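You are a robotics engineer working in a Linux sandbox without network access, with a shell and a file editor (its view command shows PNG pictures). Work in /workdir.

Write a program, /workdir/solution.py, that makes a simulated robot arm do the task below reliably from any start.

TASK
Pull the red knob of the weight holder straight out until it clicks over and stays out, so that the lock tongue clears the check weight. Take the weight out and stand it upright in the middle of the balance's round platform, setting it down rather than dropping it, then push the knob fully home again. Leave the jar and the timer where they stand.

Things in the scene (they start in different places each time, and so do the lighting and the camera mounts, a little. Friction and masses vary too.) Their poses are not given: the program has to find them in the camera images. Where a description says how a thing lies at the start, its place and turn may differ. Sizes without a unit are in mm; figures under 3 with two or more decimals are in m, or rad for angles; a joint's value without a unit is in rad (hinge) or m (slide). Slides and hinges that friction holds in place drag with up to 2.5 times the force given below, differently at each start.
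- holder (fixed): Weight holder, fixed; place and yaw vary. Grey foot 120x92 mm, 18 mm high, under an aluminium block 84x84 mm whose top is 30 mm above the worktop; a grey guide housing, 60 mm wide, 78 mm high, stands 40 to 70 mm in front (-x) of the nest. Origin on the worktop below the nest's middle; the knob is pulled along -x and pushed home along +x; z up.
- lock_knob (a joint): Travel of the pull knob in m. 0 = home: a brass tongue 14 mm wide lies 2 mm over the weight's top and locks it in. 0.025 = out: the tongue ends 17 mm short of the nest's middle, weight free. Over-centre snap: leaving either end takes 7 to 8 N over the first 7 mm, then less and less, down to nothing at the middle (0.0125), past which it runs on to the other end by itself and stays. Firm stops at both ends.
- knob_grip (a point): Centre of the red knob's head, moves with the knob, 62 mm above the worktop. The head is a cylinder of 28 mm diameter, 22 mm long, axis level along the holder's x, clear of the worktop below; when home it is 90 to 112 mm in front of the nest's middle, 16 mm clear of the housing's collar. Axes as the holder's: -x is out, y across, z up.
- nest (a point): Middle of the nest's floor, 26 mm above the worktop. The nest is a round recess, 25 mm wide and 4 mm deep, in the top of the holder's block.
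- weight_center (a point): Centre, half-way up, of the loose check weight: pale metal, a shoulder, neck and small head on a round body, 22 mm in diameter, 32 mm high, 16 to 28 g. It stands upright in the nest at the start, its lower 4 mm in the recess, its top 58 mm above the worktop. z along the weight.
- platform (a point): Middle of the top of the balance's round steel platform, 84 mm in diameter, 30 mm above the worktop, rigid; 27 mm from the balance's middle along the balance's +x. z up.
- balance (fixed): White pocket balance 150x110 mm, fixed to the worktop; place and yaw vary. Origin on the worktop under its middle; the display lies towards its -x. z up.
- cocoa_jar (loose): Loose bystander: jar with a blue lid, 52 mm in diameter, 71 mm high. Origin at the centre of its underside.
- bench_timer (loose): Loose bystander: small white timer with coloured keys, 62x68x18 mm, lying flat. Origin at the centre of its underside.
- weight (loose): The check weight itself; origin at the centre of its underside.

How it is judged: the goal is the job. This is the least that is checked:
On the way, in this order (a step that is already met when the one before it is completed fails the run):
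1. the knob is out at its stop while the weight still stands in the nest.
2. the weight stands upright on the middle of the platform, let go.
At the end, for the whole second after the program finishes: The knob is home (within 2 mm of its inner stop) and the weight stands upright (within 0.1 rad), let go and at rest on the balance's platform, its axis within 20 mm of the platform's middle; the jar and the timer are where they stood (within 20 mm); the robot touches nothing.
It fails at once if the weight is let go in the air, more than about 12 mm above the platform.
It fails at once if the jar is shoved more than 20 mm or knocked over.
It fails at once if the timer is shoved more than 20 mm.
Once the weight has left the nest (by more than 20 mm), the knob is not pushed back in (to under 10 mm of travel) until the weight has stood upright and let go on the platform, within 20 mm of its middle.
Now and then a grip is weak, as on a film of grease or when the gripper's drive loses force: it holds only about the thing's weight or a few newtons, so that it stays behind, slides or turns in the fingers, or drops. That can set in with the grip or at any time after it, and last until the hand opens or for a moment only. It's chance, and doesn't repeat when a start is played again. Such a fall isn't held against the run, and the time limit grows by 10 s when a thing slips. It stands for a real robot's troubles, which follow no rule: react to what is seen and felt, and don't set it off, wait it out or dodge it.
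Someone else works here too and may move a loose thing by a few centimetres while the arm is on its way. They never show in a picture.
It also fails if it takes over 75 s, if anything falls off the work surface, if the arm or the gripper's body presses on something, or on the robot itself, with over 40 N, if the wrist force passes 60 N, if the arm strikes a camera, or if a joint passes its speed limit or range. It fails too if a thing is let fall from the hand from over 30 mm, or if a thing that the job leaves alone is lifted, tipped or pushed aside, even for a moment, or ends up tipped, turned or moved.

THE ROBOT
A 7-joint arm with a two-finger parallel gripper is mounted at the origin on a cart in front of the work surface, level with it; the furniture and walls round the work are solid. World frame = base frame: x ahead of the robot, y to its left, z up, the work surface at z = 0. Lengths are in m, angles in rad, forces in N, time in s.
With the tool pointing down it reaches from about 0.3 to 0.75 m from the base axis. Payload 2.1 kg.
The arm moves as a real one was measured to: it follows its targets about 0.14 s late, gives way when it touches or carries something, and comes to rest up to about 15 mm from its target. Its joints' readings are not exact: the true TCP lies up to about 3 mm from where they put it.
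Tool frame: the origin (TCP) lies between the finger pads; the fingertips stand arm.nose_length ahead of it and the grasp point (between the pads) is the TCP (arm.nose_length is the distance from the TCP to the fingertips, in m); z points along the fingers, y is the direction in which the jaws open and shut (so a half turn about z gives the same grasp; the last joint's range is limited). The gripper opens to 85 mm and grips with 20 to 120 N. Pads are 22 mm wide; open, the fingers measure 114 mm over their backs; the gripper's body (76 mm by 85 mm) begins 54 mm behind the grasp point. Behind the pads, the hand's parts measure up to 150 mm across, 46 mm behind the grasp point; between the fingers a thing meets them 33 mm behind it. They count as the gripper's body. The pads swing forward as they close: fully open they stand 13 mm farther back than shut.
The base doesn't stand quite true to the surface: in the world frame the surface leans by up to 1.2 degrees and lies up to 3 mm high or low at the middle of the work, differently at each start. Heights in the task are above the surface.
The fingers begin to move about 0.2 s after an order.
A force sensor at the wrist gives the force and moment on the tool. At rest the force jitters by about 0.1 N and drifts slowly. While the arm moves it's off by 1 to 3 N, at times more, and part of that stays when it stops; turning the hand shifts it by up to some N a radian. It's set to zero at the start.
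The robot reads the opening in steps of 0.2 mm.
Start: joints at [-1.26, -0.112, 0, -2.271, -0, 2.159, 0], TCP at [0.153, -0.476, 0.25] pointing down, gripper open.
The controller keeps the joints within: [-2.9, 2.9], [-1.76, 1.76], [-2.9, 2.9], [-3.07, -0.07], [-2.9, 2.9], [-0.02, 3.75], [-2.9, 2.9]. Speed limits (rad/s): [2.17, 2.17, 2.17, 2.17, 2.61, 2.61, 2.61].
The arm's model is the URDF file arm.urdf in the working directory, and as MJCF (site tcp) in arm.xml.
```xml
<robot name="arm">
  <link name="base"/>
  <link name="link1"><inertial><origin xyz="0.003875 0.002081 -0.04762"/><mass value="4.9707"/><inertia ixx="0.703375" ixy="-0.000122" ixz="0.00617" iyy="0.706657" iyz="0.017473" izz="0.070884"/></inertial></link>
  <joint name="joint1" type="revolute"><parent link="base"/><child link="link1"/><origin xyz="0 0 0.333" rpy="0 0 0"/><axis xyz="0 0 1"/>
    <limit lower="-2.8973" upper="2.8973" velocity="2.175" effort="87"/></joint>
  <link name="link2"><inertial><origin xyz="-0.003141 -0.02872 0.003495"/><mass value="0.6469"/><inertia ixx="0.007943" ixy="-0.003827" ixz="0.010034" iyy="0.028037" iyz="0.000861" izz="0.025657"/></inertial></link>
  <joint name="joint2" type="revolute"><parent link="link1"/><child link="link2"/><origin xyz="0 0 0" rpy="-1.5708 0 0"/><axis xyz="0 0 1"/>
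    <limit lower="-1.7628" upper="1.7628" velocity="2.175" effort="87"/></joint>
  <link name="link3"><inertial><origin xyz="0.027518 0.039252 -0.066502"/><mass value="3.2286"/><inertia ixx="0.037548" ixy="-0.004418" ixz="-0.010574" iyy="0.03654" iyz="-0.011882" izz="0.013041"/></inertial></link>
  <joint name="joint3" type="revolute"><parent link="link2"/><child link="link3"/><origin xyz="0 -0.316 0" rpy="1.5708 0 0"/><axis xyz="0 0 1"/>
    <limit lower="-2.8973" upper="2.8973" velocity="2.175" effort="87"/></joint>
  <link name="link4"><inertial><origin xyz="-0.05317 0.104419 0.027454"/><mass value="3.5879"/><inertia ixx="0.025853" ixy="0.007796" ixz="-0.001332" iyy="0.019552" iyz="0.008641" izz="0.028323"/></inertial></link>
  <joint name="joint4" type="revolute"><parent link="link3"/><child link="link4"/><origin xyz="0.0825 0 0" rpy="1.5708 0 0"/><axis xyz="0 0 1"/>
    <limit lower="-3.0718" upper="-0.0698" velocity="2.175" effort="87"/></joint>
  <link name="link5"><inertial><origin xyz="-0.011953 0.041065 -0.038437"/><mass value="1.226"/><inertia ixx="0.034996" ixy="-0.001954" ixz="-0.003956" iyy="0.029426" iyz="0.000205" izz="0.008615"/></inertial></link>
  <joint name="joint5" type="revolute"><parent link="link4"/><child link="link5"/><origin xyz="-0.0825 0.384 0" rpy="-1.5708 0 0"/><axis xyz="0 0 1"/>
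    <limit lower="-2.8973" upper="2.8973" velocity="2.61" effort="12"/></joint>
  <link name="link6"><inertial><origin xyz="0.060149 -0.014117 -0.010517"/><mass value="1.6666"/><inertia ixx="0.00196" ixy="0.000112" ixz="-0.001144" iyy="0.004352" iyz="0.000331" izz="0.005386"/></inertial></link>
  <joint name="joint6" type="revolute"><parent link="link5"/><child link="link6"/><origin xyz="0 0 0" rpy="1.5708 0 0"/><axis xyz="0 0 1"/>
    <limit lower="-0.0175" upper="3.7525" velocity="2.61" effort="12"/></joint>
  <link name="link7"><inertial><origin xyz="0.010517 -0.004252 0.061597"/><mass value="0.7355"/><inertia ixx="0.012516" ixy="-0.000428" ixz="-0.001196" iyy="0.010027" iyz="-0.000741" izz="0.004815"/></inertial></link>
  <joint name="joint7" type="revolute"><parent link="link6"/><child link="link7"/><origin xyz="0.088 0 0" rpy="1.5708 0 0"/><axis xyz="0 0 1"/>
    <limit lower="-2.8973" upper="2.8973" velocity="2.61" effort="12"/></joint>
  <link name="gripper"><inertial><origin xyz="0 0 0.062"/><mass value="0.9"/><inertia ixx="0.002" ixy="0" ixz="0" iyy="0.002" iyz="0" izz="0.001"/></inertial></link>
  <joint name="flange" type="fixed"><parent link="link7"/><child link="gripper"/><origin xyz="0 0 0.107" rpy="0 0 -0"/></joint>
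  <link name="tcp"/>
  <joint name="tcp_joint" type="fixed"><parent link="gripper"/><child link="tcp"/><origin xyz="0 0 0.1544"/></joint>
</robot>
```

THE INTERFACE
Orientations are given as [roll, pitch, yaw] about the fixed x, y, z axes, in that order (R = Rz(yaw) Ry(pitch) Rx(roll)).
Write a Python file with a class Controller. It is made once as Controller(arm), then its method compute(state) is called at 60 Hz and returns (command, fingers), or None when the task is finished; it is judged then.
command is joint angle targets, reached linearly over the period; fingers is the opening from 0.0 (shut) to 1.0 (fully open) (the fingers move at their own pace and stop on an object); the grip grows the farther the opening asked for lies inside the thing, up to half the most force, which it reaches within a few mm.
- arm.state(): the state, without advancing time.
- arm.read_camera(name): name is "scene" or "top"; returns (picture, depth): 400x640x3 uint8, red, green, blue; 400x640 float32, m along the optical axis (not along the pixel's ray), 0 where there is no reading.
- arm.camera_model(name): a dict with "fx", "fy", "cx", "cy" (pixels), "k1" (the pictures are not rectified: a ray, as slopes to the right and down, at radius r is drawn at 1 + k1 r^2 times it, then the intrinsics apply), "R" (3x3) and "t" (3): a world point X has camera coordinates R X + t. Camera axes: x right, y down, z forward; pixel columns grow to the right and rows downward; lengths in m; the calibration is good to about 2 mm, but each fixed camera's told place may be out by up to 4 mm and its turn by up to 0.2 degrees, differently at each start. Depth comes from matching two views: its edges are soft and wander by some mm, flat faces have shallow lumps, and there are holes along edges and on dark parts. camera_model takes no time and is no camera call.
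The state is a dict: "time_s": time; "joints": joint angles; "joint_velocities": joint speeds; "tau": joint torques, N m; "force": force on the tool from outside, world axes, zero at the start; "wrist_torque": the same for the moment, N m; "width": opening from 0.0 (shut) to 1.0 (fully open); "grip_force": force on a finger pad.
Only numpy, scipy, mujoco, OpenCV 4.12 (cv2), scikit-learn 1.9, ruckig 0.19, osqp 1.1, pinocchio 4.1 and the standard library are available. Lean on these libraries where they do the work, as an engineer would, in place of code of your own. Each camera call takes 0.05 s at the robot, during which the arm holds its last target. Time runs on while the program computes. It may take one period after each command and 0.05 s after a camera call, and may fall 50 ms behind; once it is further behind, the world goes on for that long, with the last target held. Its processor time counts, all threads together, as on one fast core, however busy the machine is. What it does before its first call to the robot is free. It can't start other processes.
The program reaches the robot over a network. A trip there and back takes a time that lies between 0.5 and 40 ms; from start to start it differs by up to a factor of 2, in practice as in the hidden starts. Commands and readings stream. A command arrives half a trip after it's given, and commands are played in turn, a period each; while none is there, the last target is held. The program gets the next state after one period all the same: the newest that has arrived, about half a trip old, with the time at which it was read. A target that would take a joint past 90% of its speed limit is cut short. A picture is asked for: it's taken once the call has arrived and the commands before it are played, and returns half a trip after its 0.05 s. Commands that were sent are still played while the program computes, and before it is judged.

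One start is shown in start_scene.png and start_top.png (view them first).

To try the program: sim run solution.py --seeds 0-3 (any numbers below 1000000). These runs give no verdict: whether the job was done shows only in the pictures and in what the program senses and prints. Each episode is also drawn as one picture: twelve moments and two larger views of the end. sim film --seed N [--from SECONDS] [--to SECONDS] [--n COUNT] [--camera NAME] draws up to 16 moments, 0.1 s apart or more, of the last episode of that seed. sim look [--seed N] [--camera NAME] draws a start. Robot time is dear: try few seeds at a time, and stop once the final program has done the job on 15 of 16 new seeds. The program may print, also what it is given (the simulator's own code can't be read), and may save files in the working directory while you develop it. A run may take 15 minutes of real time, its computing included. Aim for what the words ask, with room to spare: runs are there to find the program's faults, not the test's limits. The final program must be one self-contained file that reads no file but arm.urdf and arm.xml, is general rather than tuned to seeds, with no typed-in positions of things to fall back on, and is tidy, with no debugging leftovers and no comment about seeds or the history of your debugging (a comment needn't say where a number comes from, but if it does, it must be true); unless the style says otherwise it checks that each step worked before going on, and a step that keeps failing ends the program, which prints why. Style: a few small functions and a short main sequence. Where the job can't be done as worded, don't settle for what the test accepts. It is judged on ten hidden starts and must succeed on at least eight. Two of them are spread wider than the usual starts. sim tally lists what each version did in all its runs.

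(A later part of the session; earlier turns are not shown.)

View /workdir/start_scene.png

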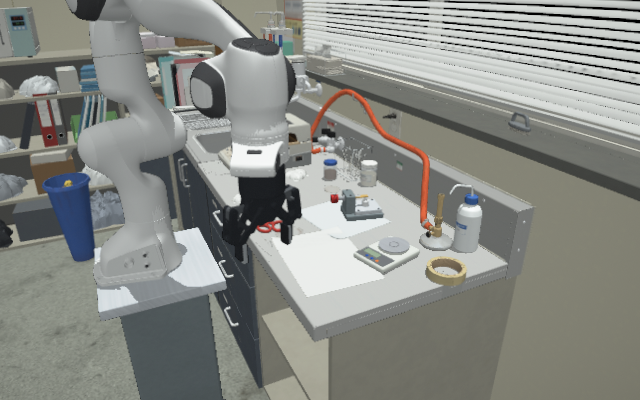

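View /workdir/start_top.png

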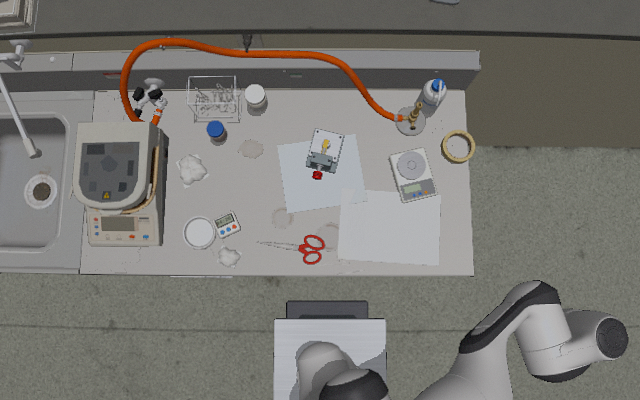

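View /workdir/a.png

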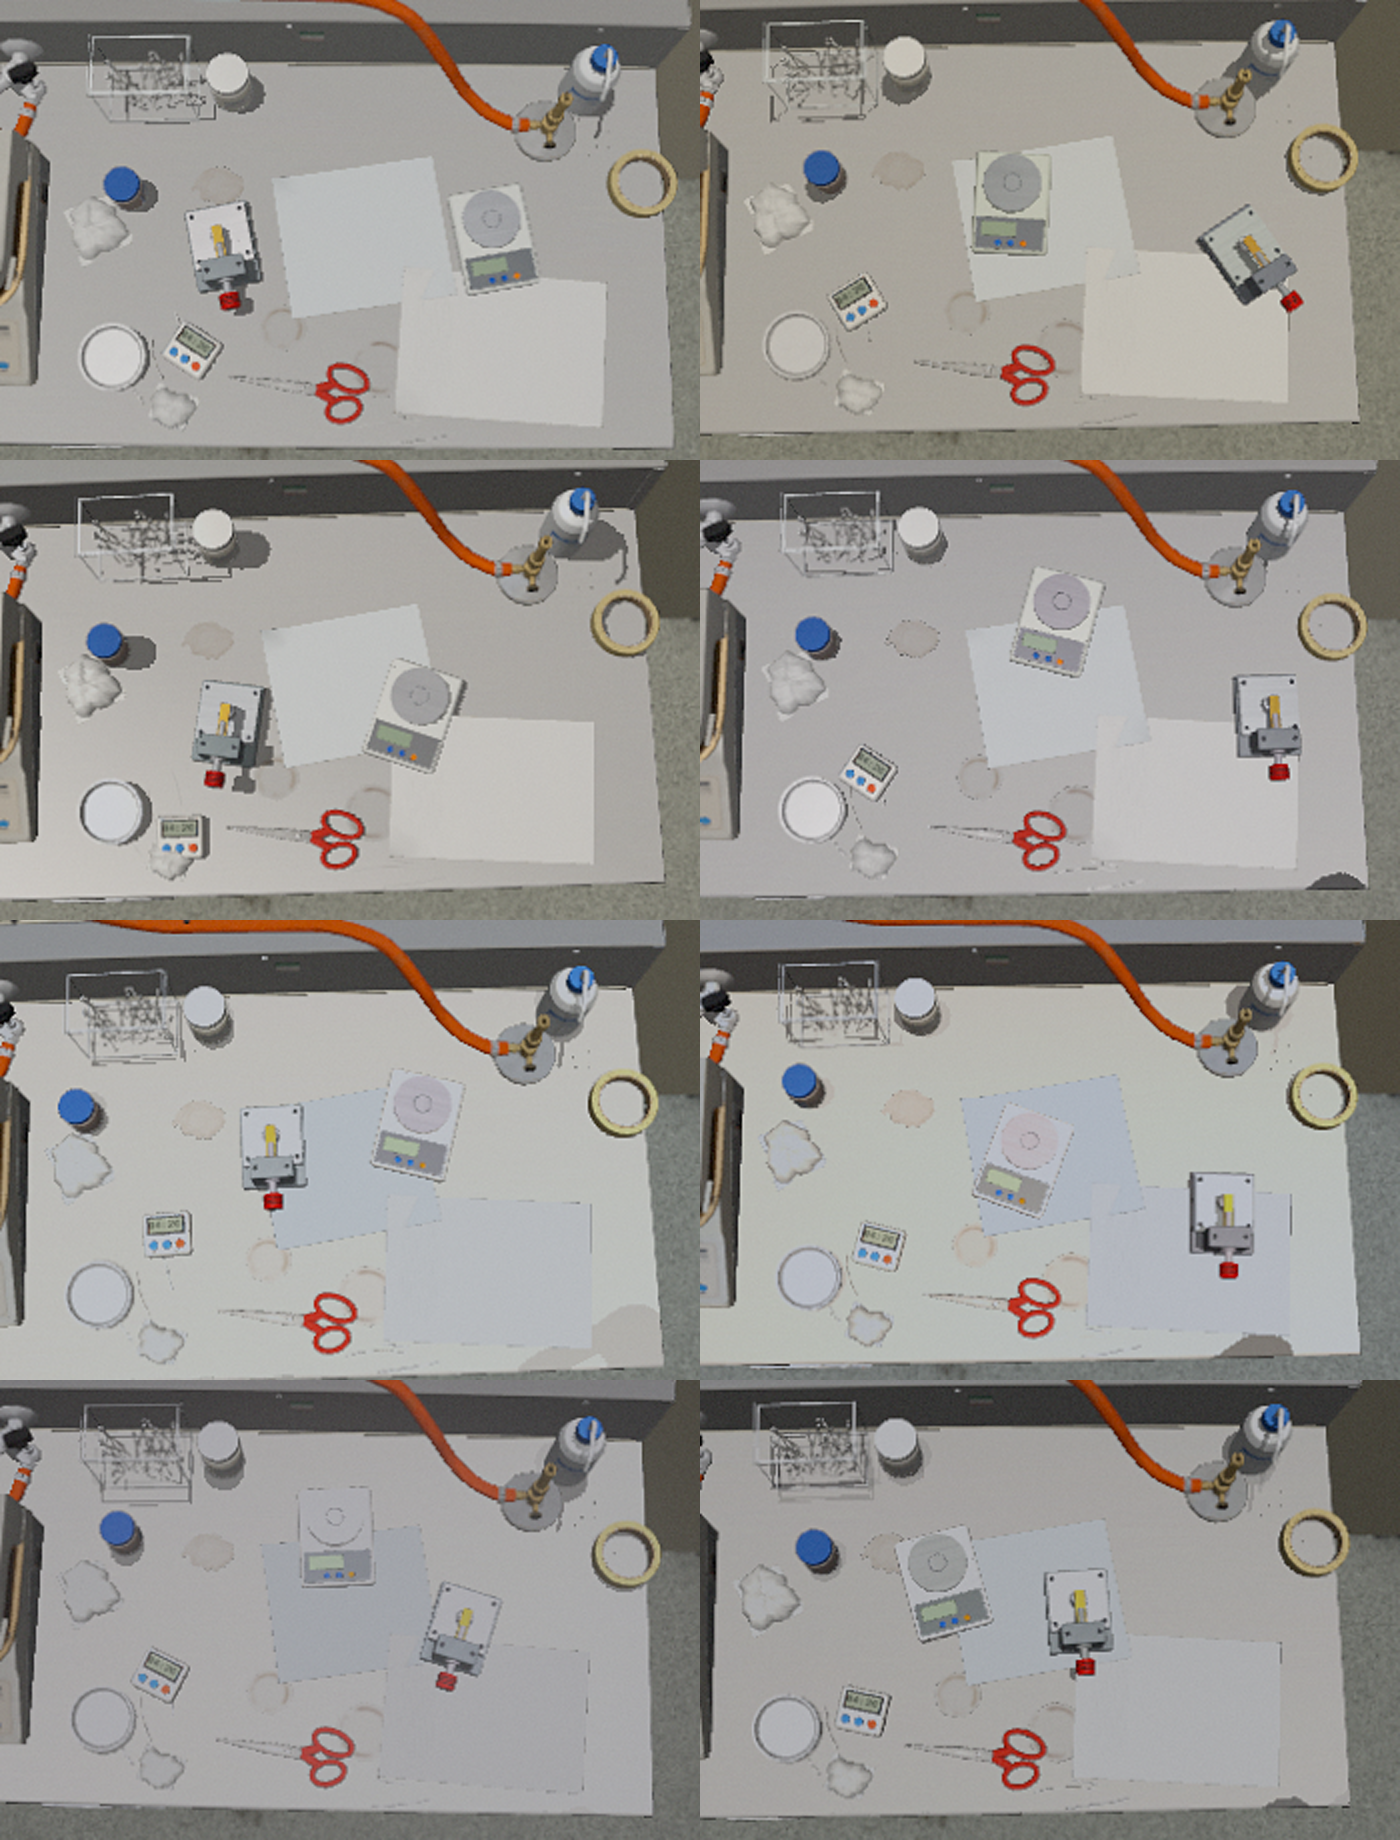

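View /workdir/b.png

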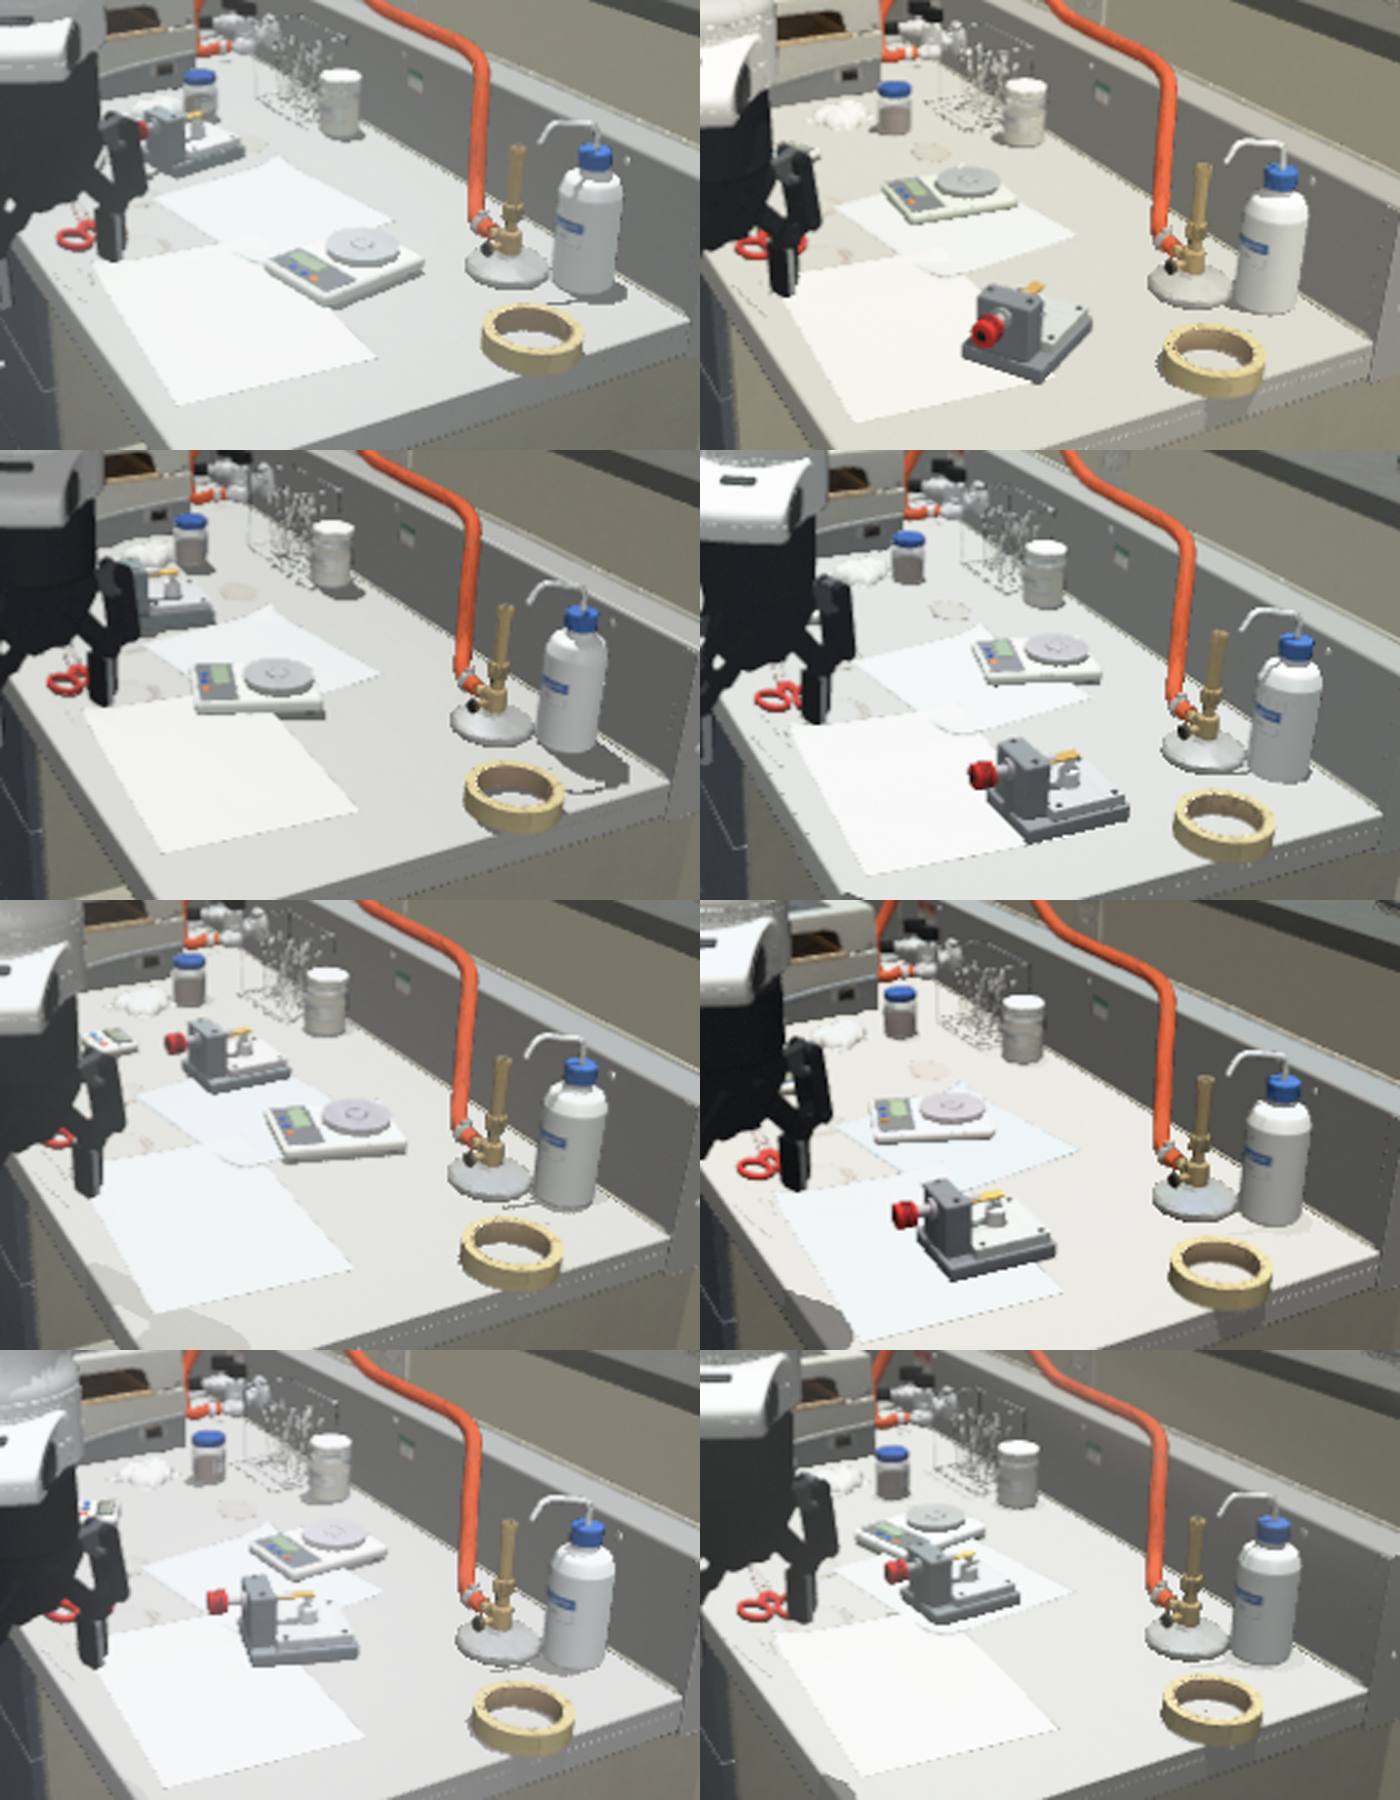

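```bash
cd /workdir; cat > viz2.py <<'E'
import pickle,numpy as np,cv2
def rays(m):
    v,u=np.mgrid[:400,:640]
    xd=(u-m['cx'])/m['fx'];yd=(v-m['cy'])/m['fy'];x,y=xd,yd
    for _ in range(8):
        f=1+m['k1']*(x*x+y*y);x,y=xd/f,yd/f
    return np.dstack([x,y,np.ones_like(x)])
def cloud(m,D): return (rays(m)*D[...,None]-m['t'])@m['R']
def plane(P,D):
    s=(D>0)&(abs(P[...,2])<.02)&(P[...,0]>.3)&(P[...,0]<.75)&(abs(P[...,1])<.4)
    Q=P[s]
    for th in (.01,.005,.003,.003):
        A=np.c_[Q[:,:2],np.ones(len(Q))];c=np.linalg.lstsq(A,Q[:,2],rcond=None)[0];r=Q[:,2]-A@c;Q=Q[abs(r)<th]
    return c,r.std()
if __name__=='__main__':
  out=[]
  for k in range(8):
    d=pickle.load(open(f'data/g{k}.pkl','rb'))
    for n in ('top','scene'):
        D=d[n][0][1];P=cloud(d[n+'_m'],D);c,s=plane(P,D)
        dd=(d[n][0][1]-d[n][1][1])[(D>0)&(d[n][1][1]>0)&(D<1.5)]
        print(k,n,c.round(4),'z@.5',round(c[0]*.5+c[2],4),s.round(4),np.median(abs(dd)), np.abs(d[n][0][0].astype(int)-d[n][1][0]).mean())
        if n=='top':
            H=P[...,2]-P[...,:2]@c[:2]-c[2]
            im=cv2.applyColorMap(np.clip((H+.01)/.1*255,0,255).astype(np.uint8),cv2.COLORMAP_TURBO);im[D==0]=0
            out.append(cv2.resize(im[60:290,150:500],None,fx=2,fy=2,interpolation=cv2.INTER_NEAREST))
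  cv2.imwrite('a.png',np.vstack([np.hstack(out[i:i+2]) for i in range(0,8,2)]))
  o=[]
  for k,(u,v),(us,vs) in ((3,(435,190),(378,265)),(5,(410,212),(350,260)),(1,(425,190),(370,262))):
    d=pickle.load(open(f'data/g{k}.pkl','rb'))
    a=np.mean([x[0] for x in d['top']],0).astype(np.uint8)[v-40:v+40,u-40:u+40,::-1]
    b=np.mean([x[0] for x in d['scene']],0).astype(np.uint8)[vs-40:vs+40,us-40:us+40,::-1]
    o.append(cv2.resize(np.vstack([a,b]),None,fx=7,fy=7,interpolation=cv2.INTER_NEAREST))
  cv2.imwrite('b.png',np.hstack(o))
E
python3 viz2.py
```

View /workdir/a.png

View /workdir/b.png

```text
0 top [-0.0016  0.0123  0.0021] z@.5 0.0013 0.0017 0.0033322573 1.7942708333333333
0 scene [-0.0004  0.0193  0.0076] z@.5 0.0074 0.0016 0.0028648376 0.37937369791666664
1 top [-0.0181  0.0014  0.0129] z@.5 0.0039 0.0017 0.0032705069 1.8661028645833333
1 scene [-0.0194  0.0042  0.0117] z@.5 0.002 0.0016 0.0028545856 0.3862200520833333
2 top [0.003  0.0146 0.0024] z@.5 0.0039 0.0017 0.003312707 1.82930859375
2 scene [ 0.0006  0.0178 -0.0021] z@.5 -0.0018 0.0016 0.0029402077 0.397625
3 top [ 0.0174  0.0031 -0.0087] z@.5 -0.0 0.0017 0.0033604205 1.8336627604166666
3 scene [ 0.0226  0.0062 -0.015 ] z@.5 -0.0037 0.0016 0.0028474927 0.3878489583333333
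4 top [-0.0165 -0.0022  0.0074] z@.5 -0.0009 0.0017 0.003311634 1.8183645833333333
4 scene [-0.013  -0.002   0.0116] z@.5 0.005 0.0016 0.0028343797 0.3868697916666667
5 top [-0.0014  0.0175  0.0043] z@.5 0.0036 0.0017 0.0033934712 1.8889752604166667
5 scene [ 0.0017  0.0224 -0.003 ] z@.5 -0.0021 0.0016 0.0028389692 0.4075846354166667
6 top [-0.0157  0.0022  0.018 ] z@.5 0.0101 0.0017 0.0033502579 1.9696809895833334
6 scene [-0.0135  0.0054  0.0165] z@.5 0.0097 0.0016 0.0027924776 0.37793489583333334
7 top [ 0.0102  0.0167 -0.0068] z@.5 -0.0017 0.0017 0.0032645464 2.027774739583333
7 scene [0.0029 0.0231 0.0061] z@.5 0.0075 0.0017 0.0028162003 0.39377083333333335
```

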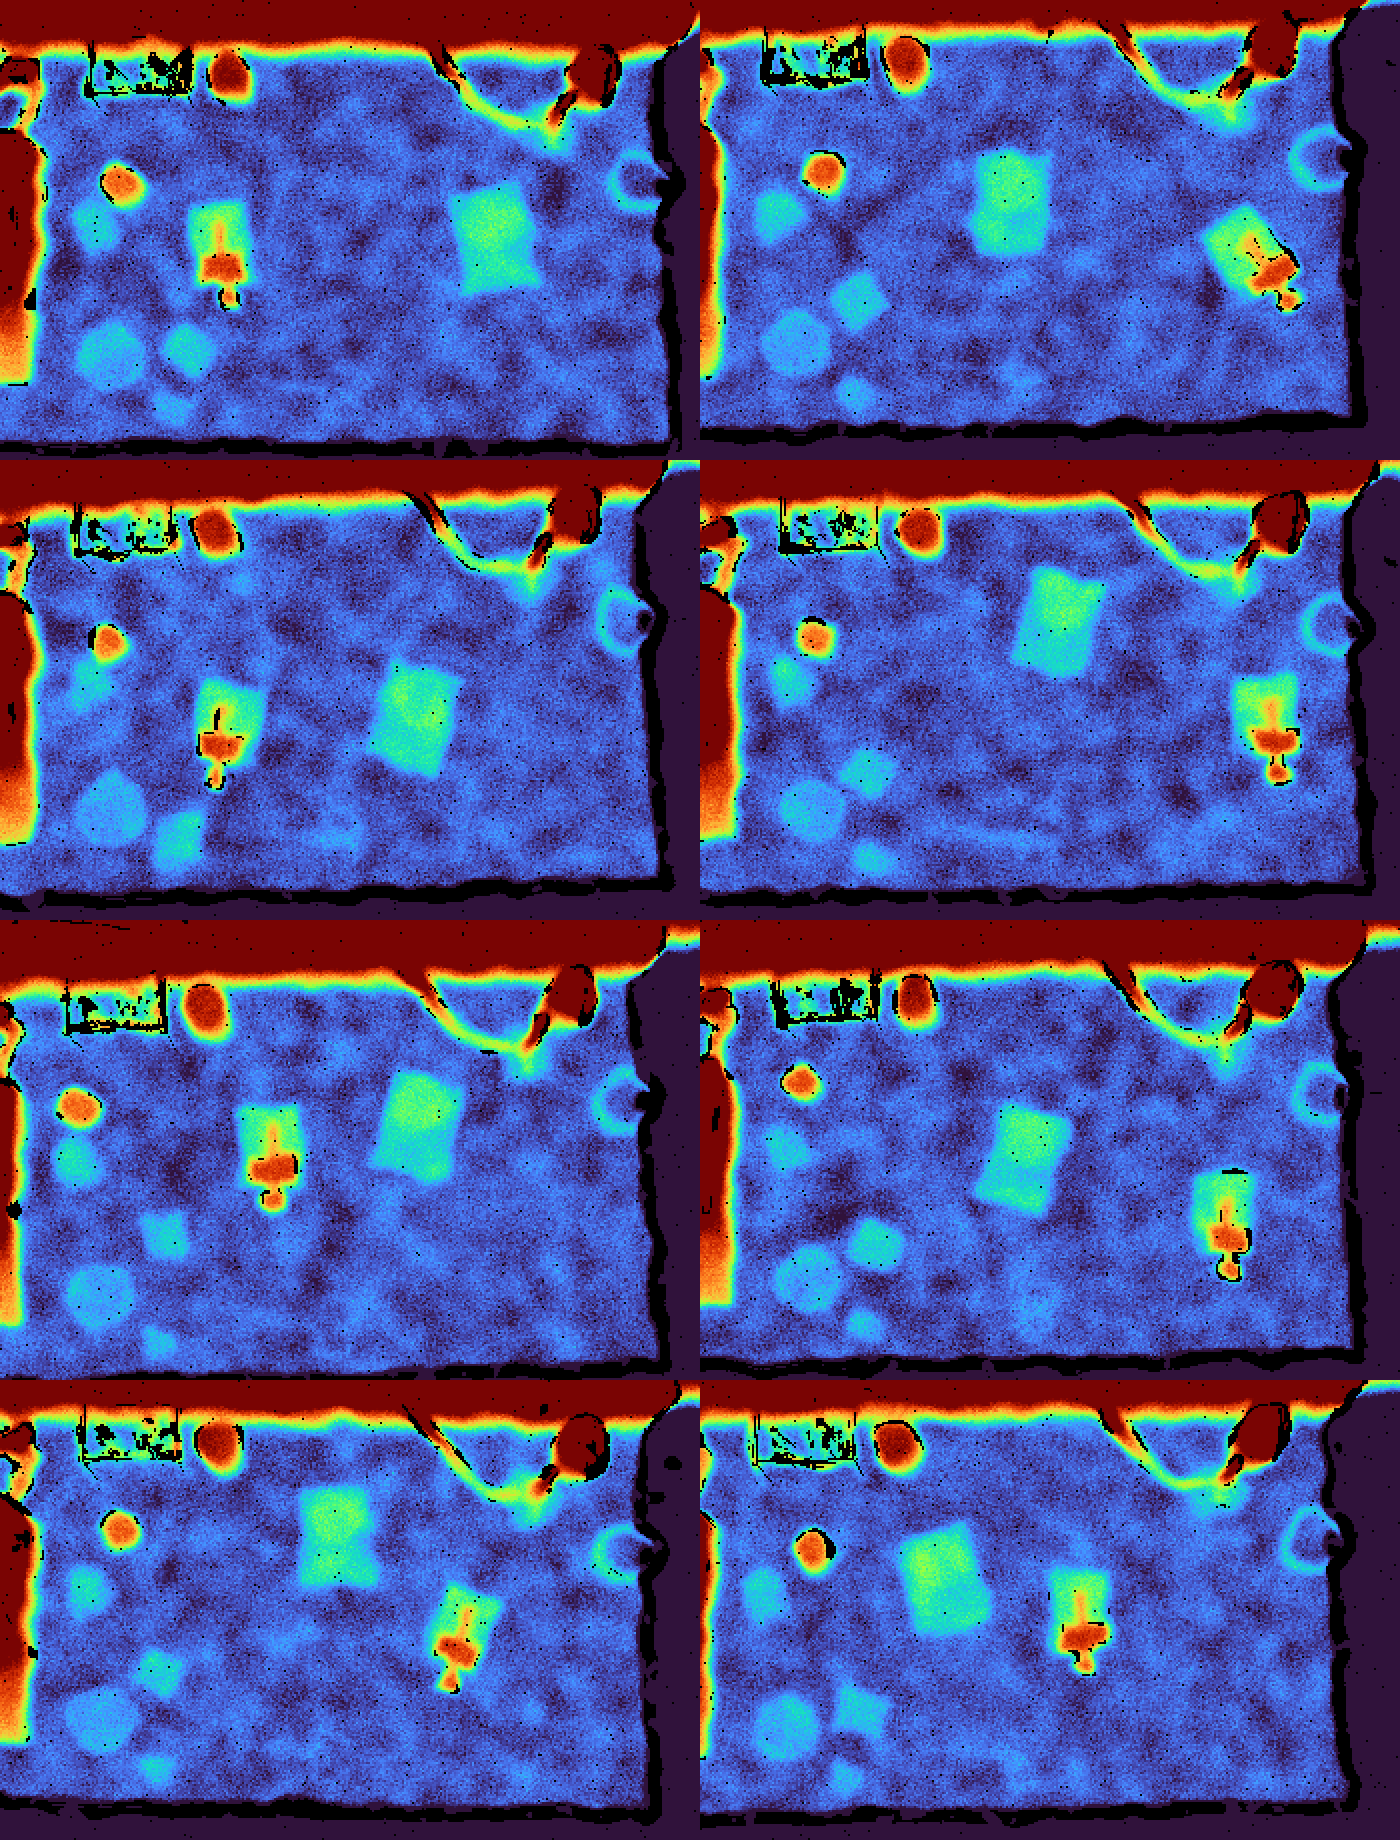

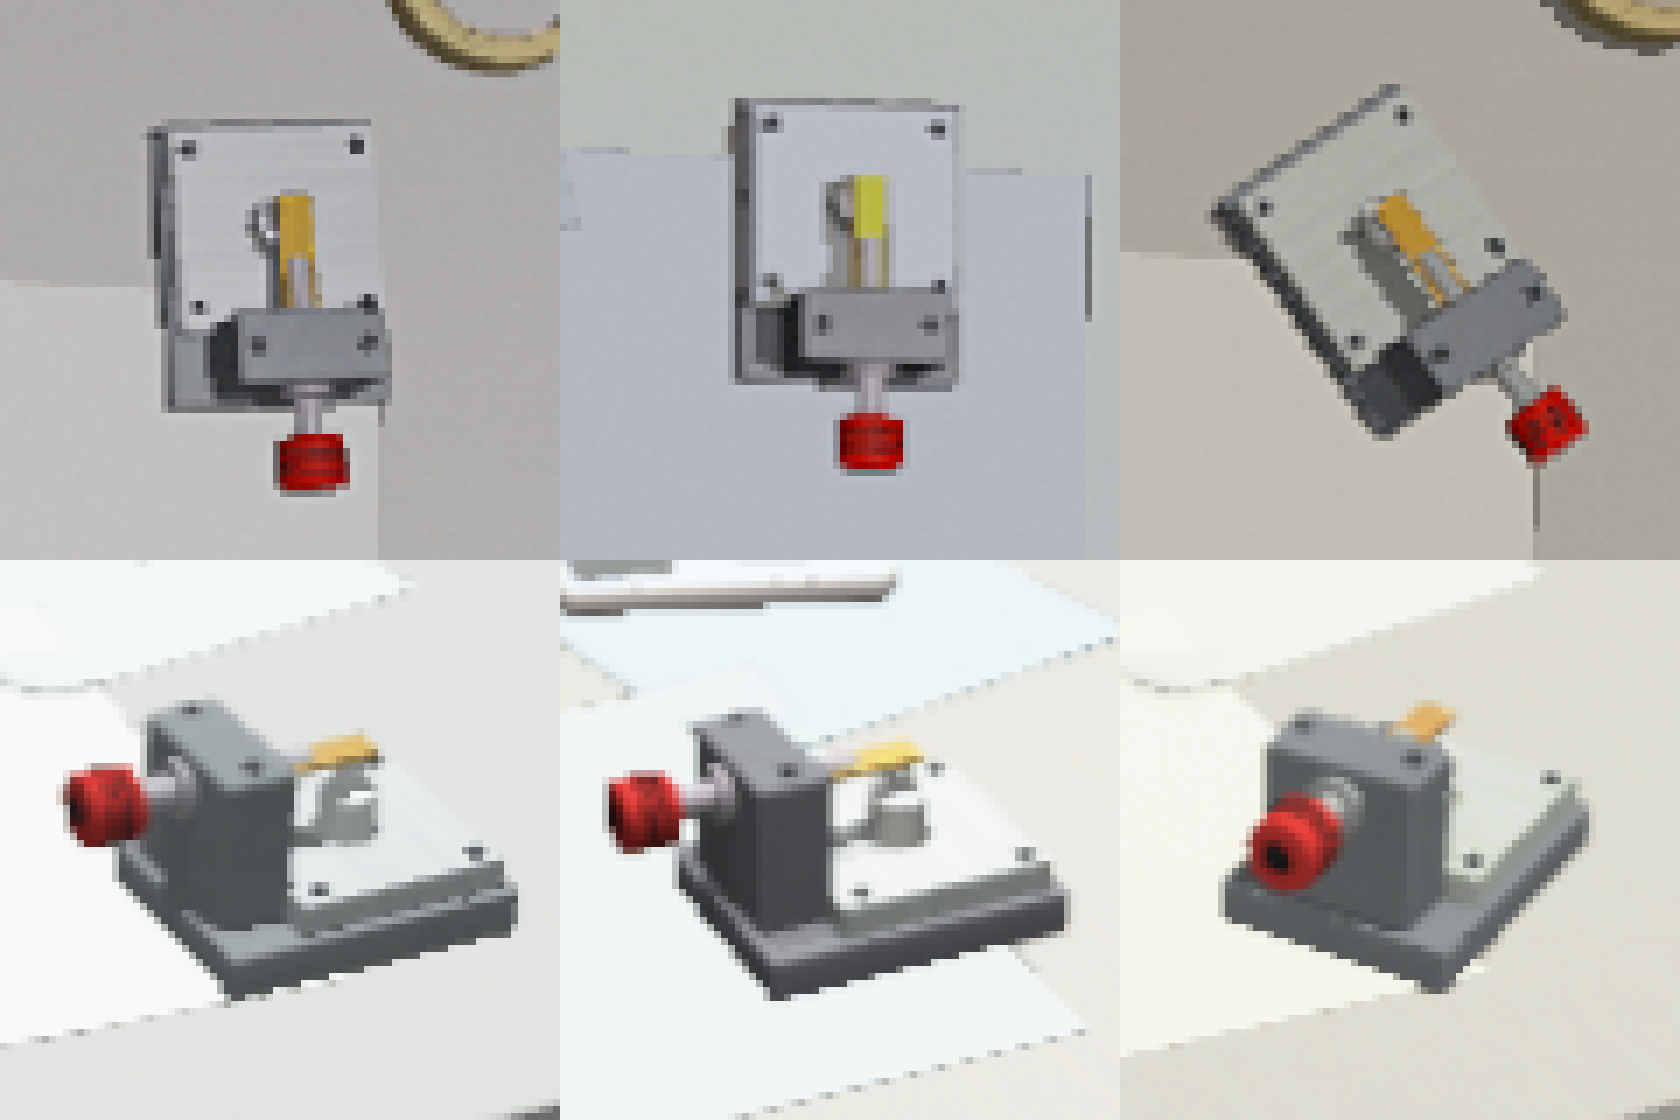

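```bash
cd /workdir; cat > per.py <<'E'
import numpy as np, cv2
from scipy.optimize import minimize

class Failed(Exception):
    """A step could not be done."""

def rot_z(a):
    c, s = np.cos(a), np.sin(a)
    return np.array([[c, -s, 0], [s, c, 0], [0, 0, 1.0]])

class Camera:
    def __init__(self, model):
        self.R, self.t = np.array(model["R"]), np.array(model["t"])
        self.f = np.array([model["fx"], model["fy"]])
        self.c = np.array([model["cx"], model["cy"]])
        self.k1 = model["k1"]
        self.origin = -self.R.T @ self.t
        drawn = (np.dstack(np.meshgrid(np.arange(640), np.arange(400))) - self.c) / self.f
        slope = drawn
        for _ in range(6):
            slope = drawn / (1 + self.k1 * (slope ** 2).sum(-1, keepdims=True))
        self.rays = (np.dstack([slope, np.ones((400, 640))]) @ self.R).astype(np.float32)

    def project(self, points):
        p = points @ self.R.T + self.t
        slope = p[..., :2] / p[..., 2:]
        return slope * (1 + self.k1 * (slope ** 2).sum(-1, keepdims=True)) * self.f + self.c

    def sample(self, image, points):
        uv = self.project(points).astype(np.float32).reshape(-1, points.shape[-2], 2)
        return cv2.remap(image, uv, None, cv2.INTER_LINEAR)
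E
cat > viz3.py <<'E'
from per import *
from viz2 import cloud,plane
import pickle
o=[];o2=[]
for k in range(8):
    d=pickle.load(open(f'data/g{k}.pkl','rb'))
    cam=Camera(d['top_m'])
    Ds=np.array([x[1] for x in d['top']]);D=Ds.sum(0)/np.maximum((Ds>0).sum(0),1)
    im=np.mean([x[0] for x in d['top']],0).astype(np.float32)
    e=cv2.GaussianBlur(np.where((Ds[0]>0)&(Ds[1]>0),Ds[0]-Ds[1],0),(0,0),3)[120:260,250:450]
    P=cloud(d['top_m'],D);c,s=plane(P,D);H=P[...,2]-P[...,:2]@c[:2]-c[2]
    def at(h):
        n=np.array([-c[0],-c[1],1]);s=(c[2]+h-cam.origin@n)/(cam.rays@n);return cam.origin+cam.rays*s[...,None]
    r,g,b=im.transpose(2,0,1)
    X=at(.062)
    ws=(X[...,0]>.25)&(X[...,0]<.7)&(abs(X[...,1])<.42)
    red=(r>2.2*g)&(r>2.2*b)&(r>50)&(g<b+25)&ws&((H>.035)|(D==0))
    n,l,st,ce=cv2.connectedComponentsWithStats(red.astype(np.uint8));i=1+st[1:,4].argmax()
    K=X[l==i].mean(0)
    dist=np.linalg.norm(X-K,axis=2)
    y=np.minimum(r,g)-b
    yl=(y>35)&(dist>.085)&(dist<.12)&(H>.035)
    T=X[yl].mean(0);yaw=np.arctan2(*(T-K)[1::-1])
    O=K+.101*rot_z(yaw)[:,0]
    print(k,e.std(),st[1:,4],yl.sum(),O.round(3),np.degrees(yaw).round(1),np.linalg.norm(T-K),im[yl].mean(0))
    def ortho(O,yaw,h):
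        gx,gy=np.meshgrid(np.arange(.07,-.13,-.0005),np.arange(.08,-.08,-.0005),indexing='ij')
        p=np.dstack([gx,gy,0*gx])@rot_z(yaw).T+O;p[...,2]=p[...,:2]@c[:2]+c[2]+h
        a=cam.sample(im,p).astype(np.uint8)[...,::-1].copy()
        a[140,::3]=(255,0,0);a[::3,160]=(255,0,0);return a
    o.append(ortho(O,yaw,.062 if k<4 else .030))
    m=((H>.012)&(H<.04)&ws).astype(np.uint8);m=cv2.morphologyEx(m,cv2.MORPH_CLOSE,np.ones((3,3)));m=cv2.morphologyEx(m,cv2.MORPH_OPEN,np.ones((5,5)))
    n,l,st,ce=cv2.connectedComponentsWithStats(m);i=1+st[1:,4].argmax()
    Q=at(.022)[l==i];w,v=np.linalg.eigh(np.cov(Q[:,:2].T));a=v[:,1]*np.sign(v[0,1]);yb=np.arctan2(a[1],a[0]);B=Q.mean(0)+.027*rot_z(yb)[:,0]
    print('  bal',st[1:,4],B.round(3),np.degrees(yb).round(1),np.percentile(H[l==i],[25,50,75]))
    o2.append(ortho(B,yb,.03))
o+=o2
cv2.imwrite('a.png',np.vstack([np.hstack(o[i:i+4]) for i in range(0,16,4)]))
E
python3 viz3.py
```

View /workdir/a.png

```text
0 0.002092149 [64] 38 [0.574 0.23  0.066] 11.6 0.09623275484321947 [193.92981  162.57019   71.728065]
  bal [  30  167 1843  377  669  539  407  119] [ 0.598 -0.16   0.021] 6.3 [0.01884337 0.02261385 0.02707884]
1 0.002090254 [60] 42 [ 0.522 -0.252  0.067] 32.4 0.09630967543766453 [177.9524  138.01587  56.96825]
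  bal [ 120  192 1807  359  871  444  585  146] [0.618 0.075 0.024] -5.6 [0.01880526 0.02235958 0.02704653]
2 0.00210936 [53] 39 [0.536 0.206 0.069] -8.9 0.09553024160177914 [201.06836 166.547    70.547  ]
  bal [  48  266  367 1795  711  324  526] [ 0.548 -0.067  0.025] -13.9 [0.01913599 0.02311941 0.02644826]
3 0.002078155 [68] 37 [ 0.535 -0.284  0.06 ] 0.8 0.09625939182947353 [179.54955  145.84683   60.963974]
  bal [1493  140  184  359  775  407  399   36  161] [0.675 0.006 0.024] -26.8 [0.0181978  0.02079353 0.02539814]
4 0.0023258117 [65] 40 [0.613 0.13  0.061] 0.8 0.09545394979006626 [187.7083  170.67499  70.66667]
  bal [ 132 1843   66  160  681  377   35   30  376  151  261  111] [ 0.647 -0.084  0.019] -12.6 [0.01911133 0.02217401 0.02817312]
5 0.00204808 [63] 34 [ 0.491 -0.223  0.062] -2.2 0.09582840291888209 [180.49022 178.06862  71.84313]
  bal [ 153   85   30 1704   25   40  325  776  441  527  149] [0.589 0.058 0.027] -17.7 [0.01741286 0.02132871 0.02646124]
6 0.001886669 [33] 36 [ 0.551 -0.142  0.073] -16.3 0.09638012199622006 [169.46295 159.24074  88.2963 ]
  bal [1386   77   40  263  356  674  353  455  116] [0.68  0.048 0.03 ] 6.6 [0.0196318  0.02372368 0.02797649]
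7 0.0020037645 [61] 43 [ 0.573 -0.034  0.059] 3.6 0.09537568644553021 [170.1783  157.73643  71.18605]
  bal [  35 1899   55  778  349  415  659  130] [0.627 0.167 0.024] 19.0 [0.01956013 0.02311008 0.0282561 ]
```

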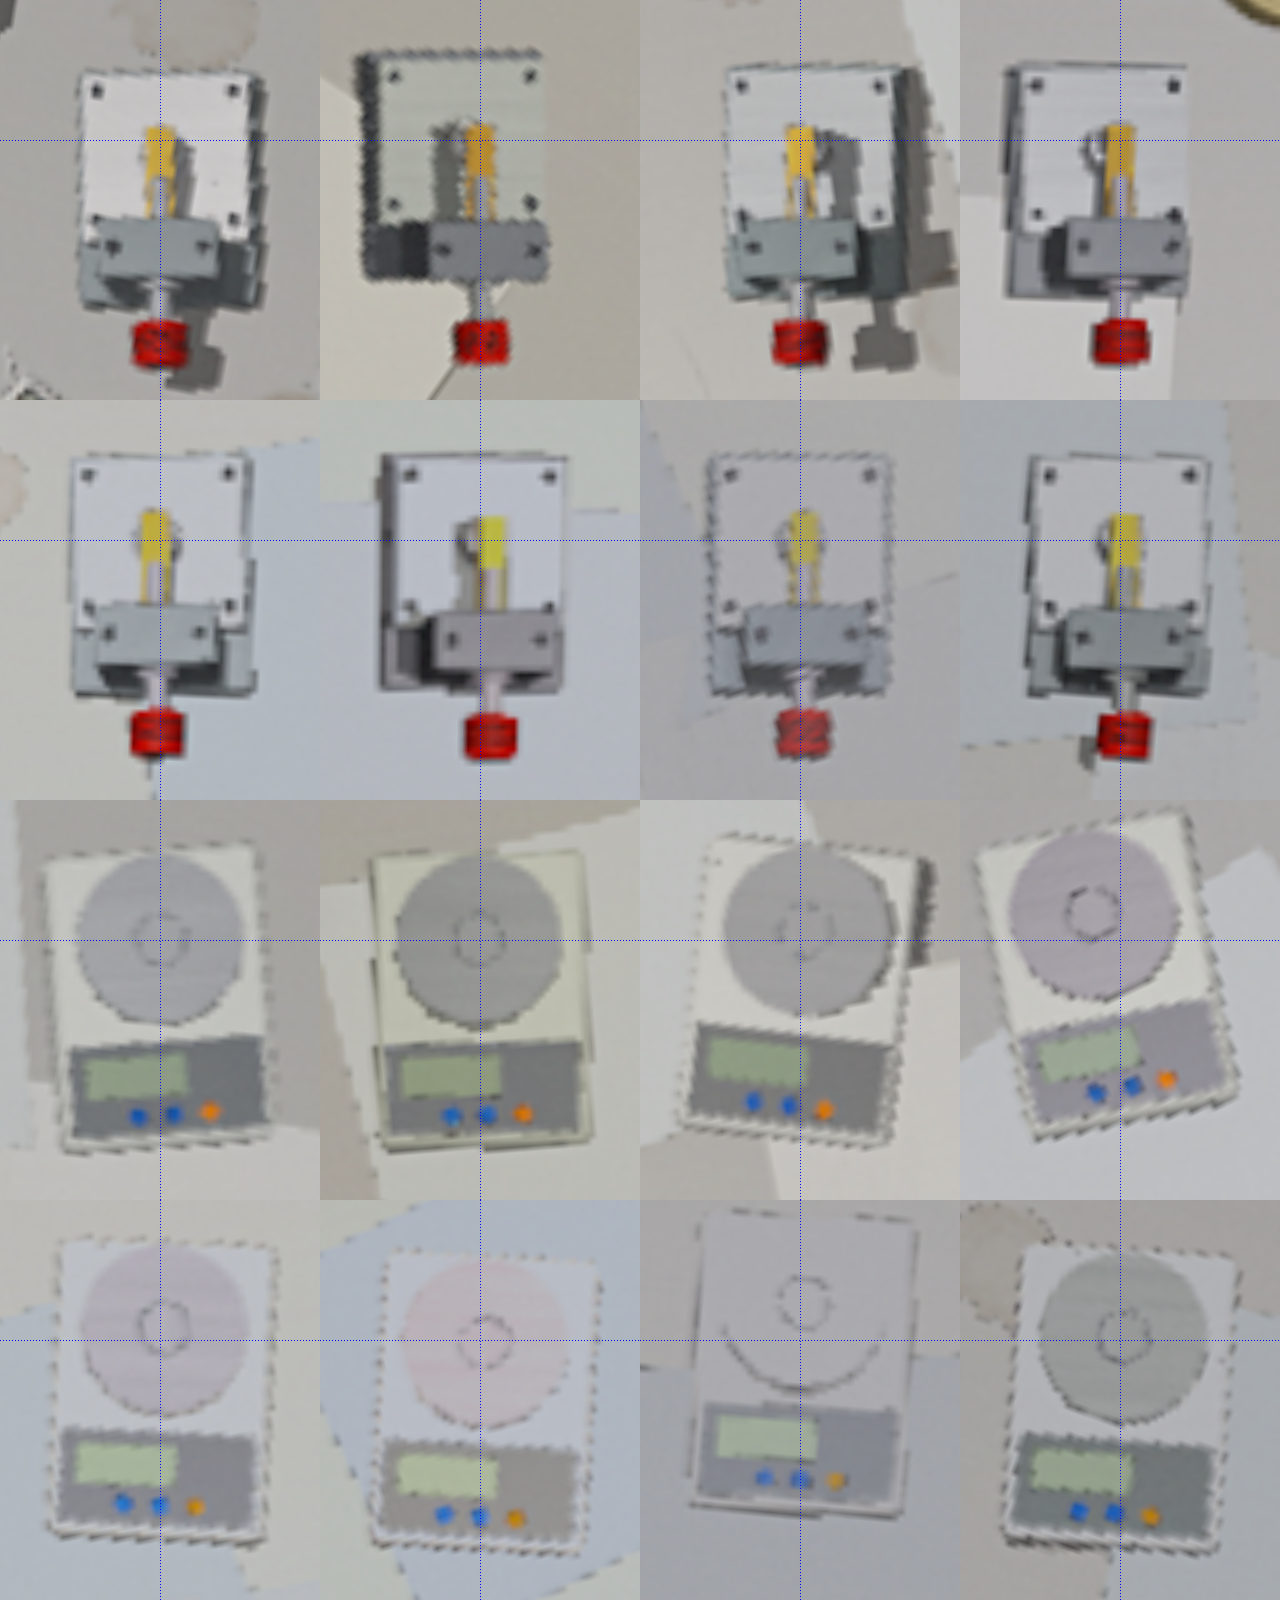

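```bash
cd /workdir; cat > ident.py <<'E'
import numpy as np, pickle, mujoco
from scipy.spatial.transform import Rotation as Ro
M=mujoco.MjModel.from_xml_path('arm.xml');D=mujoco.MjData(M)
def fk(q):
    D.qpos[:]=q;mujoco.mj_kinematics(M,D);mujoco.mj_comPos(M,D);J=np.zeros((6,7));mujoco.mj_jacSite(M,D,J[:3],J[3:],0)
    return D.site_xpos[0].copy(),D.site_xmat[0].reshape(3,3).copy(),J
def ik(q,p,R):
    for _ in range(3):
        a,B,J=fk(q);e=np.r_[p-a,Ro.from_matrix(R@B.T).as_rotvec()];Jp=np.linalg.pinv(J)
        q=q+Jp@e+(np.eye(7)-Jp@J)@np.array([0,0,-.05*q[2],0,0,0,0])
    return q
class Controller:
    def __init__(s,arm): s.arm=arm;s.g=s.run();s.log=[];s.f=1.
    def compute(s,st):
        s.st=st
        try: q=next(s.g)
        except StopIteration:
            pickle.dump(s.log,open('data/ident.pkl','wb'));return None
        s.log.append((st,q.copy(),s.f));return q,s.f
    def mv(s,p,yaw,T,hold=0):
        p0,y0=s.p,s.y;n=int(T*60)
        for i in range(1,n+1+int(hold*60)):
            u=min(i/n,1);u=u**3*(10-15*u+6*u*u);s.p=p0+(np.array(p)-p0)*u;s.y=y0+(yaw-y0)*u
            s.q=ik(s.q,s.p,Ro.from_euler('xyz',[np.pi,0,s.y]).as_matrix());yield s.q
    def run(s):
        s.q=s.st['joints'].copy();s.p,R,_=fk(s.q);s.y=Ro.from_matrix(R).as_euler('xyz')[2];print(R)
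        yield from s.mv([.45,-.05,.2],0,2.5,1.5)
        for ax in range(3):
            for sg in (1,-1):
                p=s.p.copy();p[ax]+=.03*sg;yield from s.mv(p,0,1.5,.7)
        for f in (.5,0.,.25,.5):
            s.f=f;yield from s.mv(s.p,0,.1,1.)
        s.f=0.
        yield from s.mv([.38,-.15,.06],0,1.5,1)
        f0=s.st['force'].copy()
        while s.st['force'][2]-f0[2]<15 and s.p[2]>-.02:
            s.p=s.p-[0,0,.015/60];s.q=ik(s.q,s.p,Ro.from_euler('xyz',[np.pi,0,s.y]).as_matrix());yield s.q
        yield from s.mv(s.p,0,.1,.5)
        yield from s.mv([.38,-.15,.1],0,2,.5)
E
sim run ident.py --seeds 0; cat > pl.py <<'E'
from ident import *
import matplotlib;matplotlib.use('Agg');import matplotlib.pyplot as plt
L=pickle.load(open('data/ident.pkl','rb'))
t=np.array([l[0]['time_s'] for l in L]);P=np.array([fk(l[0]['joints'])[0] for l in L]);C=np.array([fk(l[1])[0] for l in L])
f,a=plt.subplots(6,1,figsize=(18,16),sharex=True)
a[0].plot(t,(P-[.45,-.05,.2])*1e3);a[0].set_prop_cycle(None);a[0].plot(t,(C-[.45,-.05,.2])*1e3,'--');a[0].set_ylim(-15,40)
a[1].plot(t,(P-C)*1e3);a[1].set_ylim(-25,25)
a[2].plot(t,[l[0]['joints']-l[1] for l in L]);a[2].set_ylim(-.04,.04);a[2].legend(range(1,8))
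a[3].plot(t,[l[0]['force'] for l in L]);a[4].plot(t,[(l[0]['width'],l[2],l[0]['grip_force']/60) for l in L]);a[5].plot(t,P[:,2]*1e3,t,C[:,2]*1e3);a[5].set_ylim(-10,70)
for x in a:x.grid()
plt.tight_layout();plt.savefig('a.png',dpi=90)
E
python3 pl.py
```

View /workdir/a.png

```text
seed 0: ran (31.47 s)
  peaks (forces smoothed over 0.04 s; joint_speed as a share of its limit): {'wrist_N': 12.42, 'joint_speed': 0.42}
  printed:
    [[ 3.05849218e-01 -9.52079936e-01 -2.24221468e-04]
     [-9.52079675e-01 -3.05849301e-01  7.06136708e-04]
     [-7.40876572e-04 -2.49465762e-06 -9.99999726e-01]]
seed 0 drawn, picture: /workdir/pics/film_9_0.png
1 run
Traceback (most recent call last):
  File "/workdir/pl.py", line 2, in <module>
    import matplotlib;matplotlib.use('Agg');import matplotlib.pyplot as plt
    ^^^^^^^^^^^^^^^^^
ModuleNotFoundError: No module named 'matplotlib'
```

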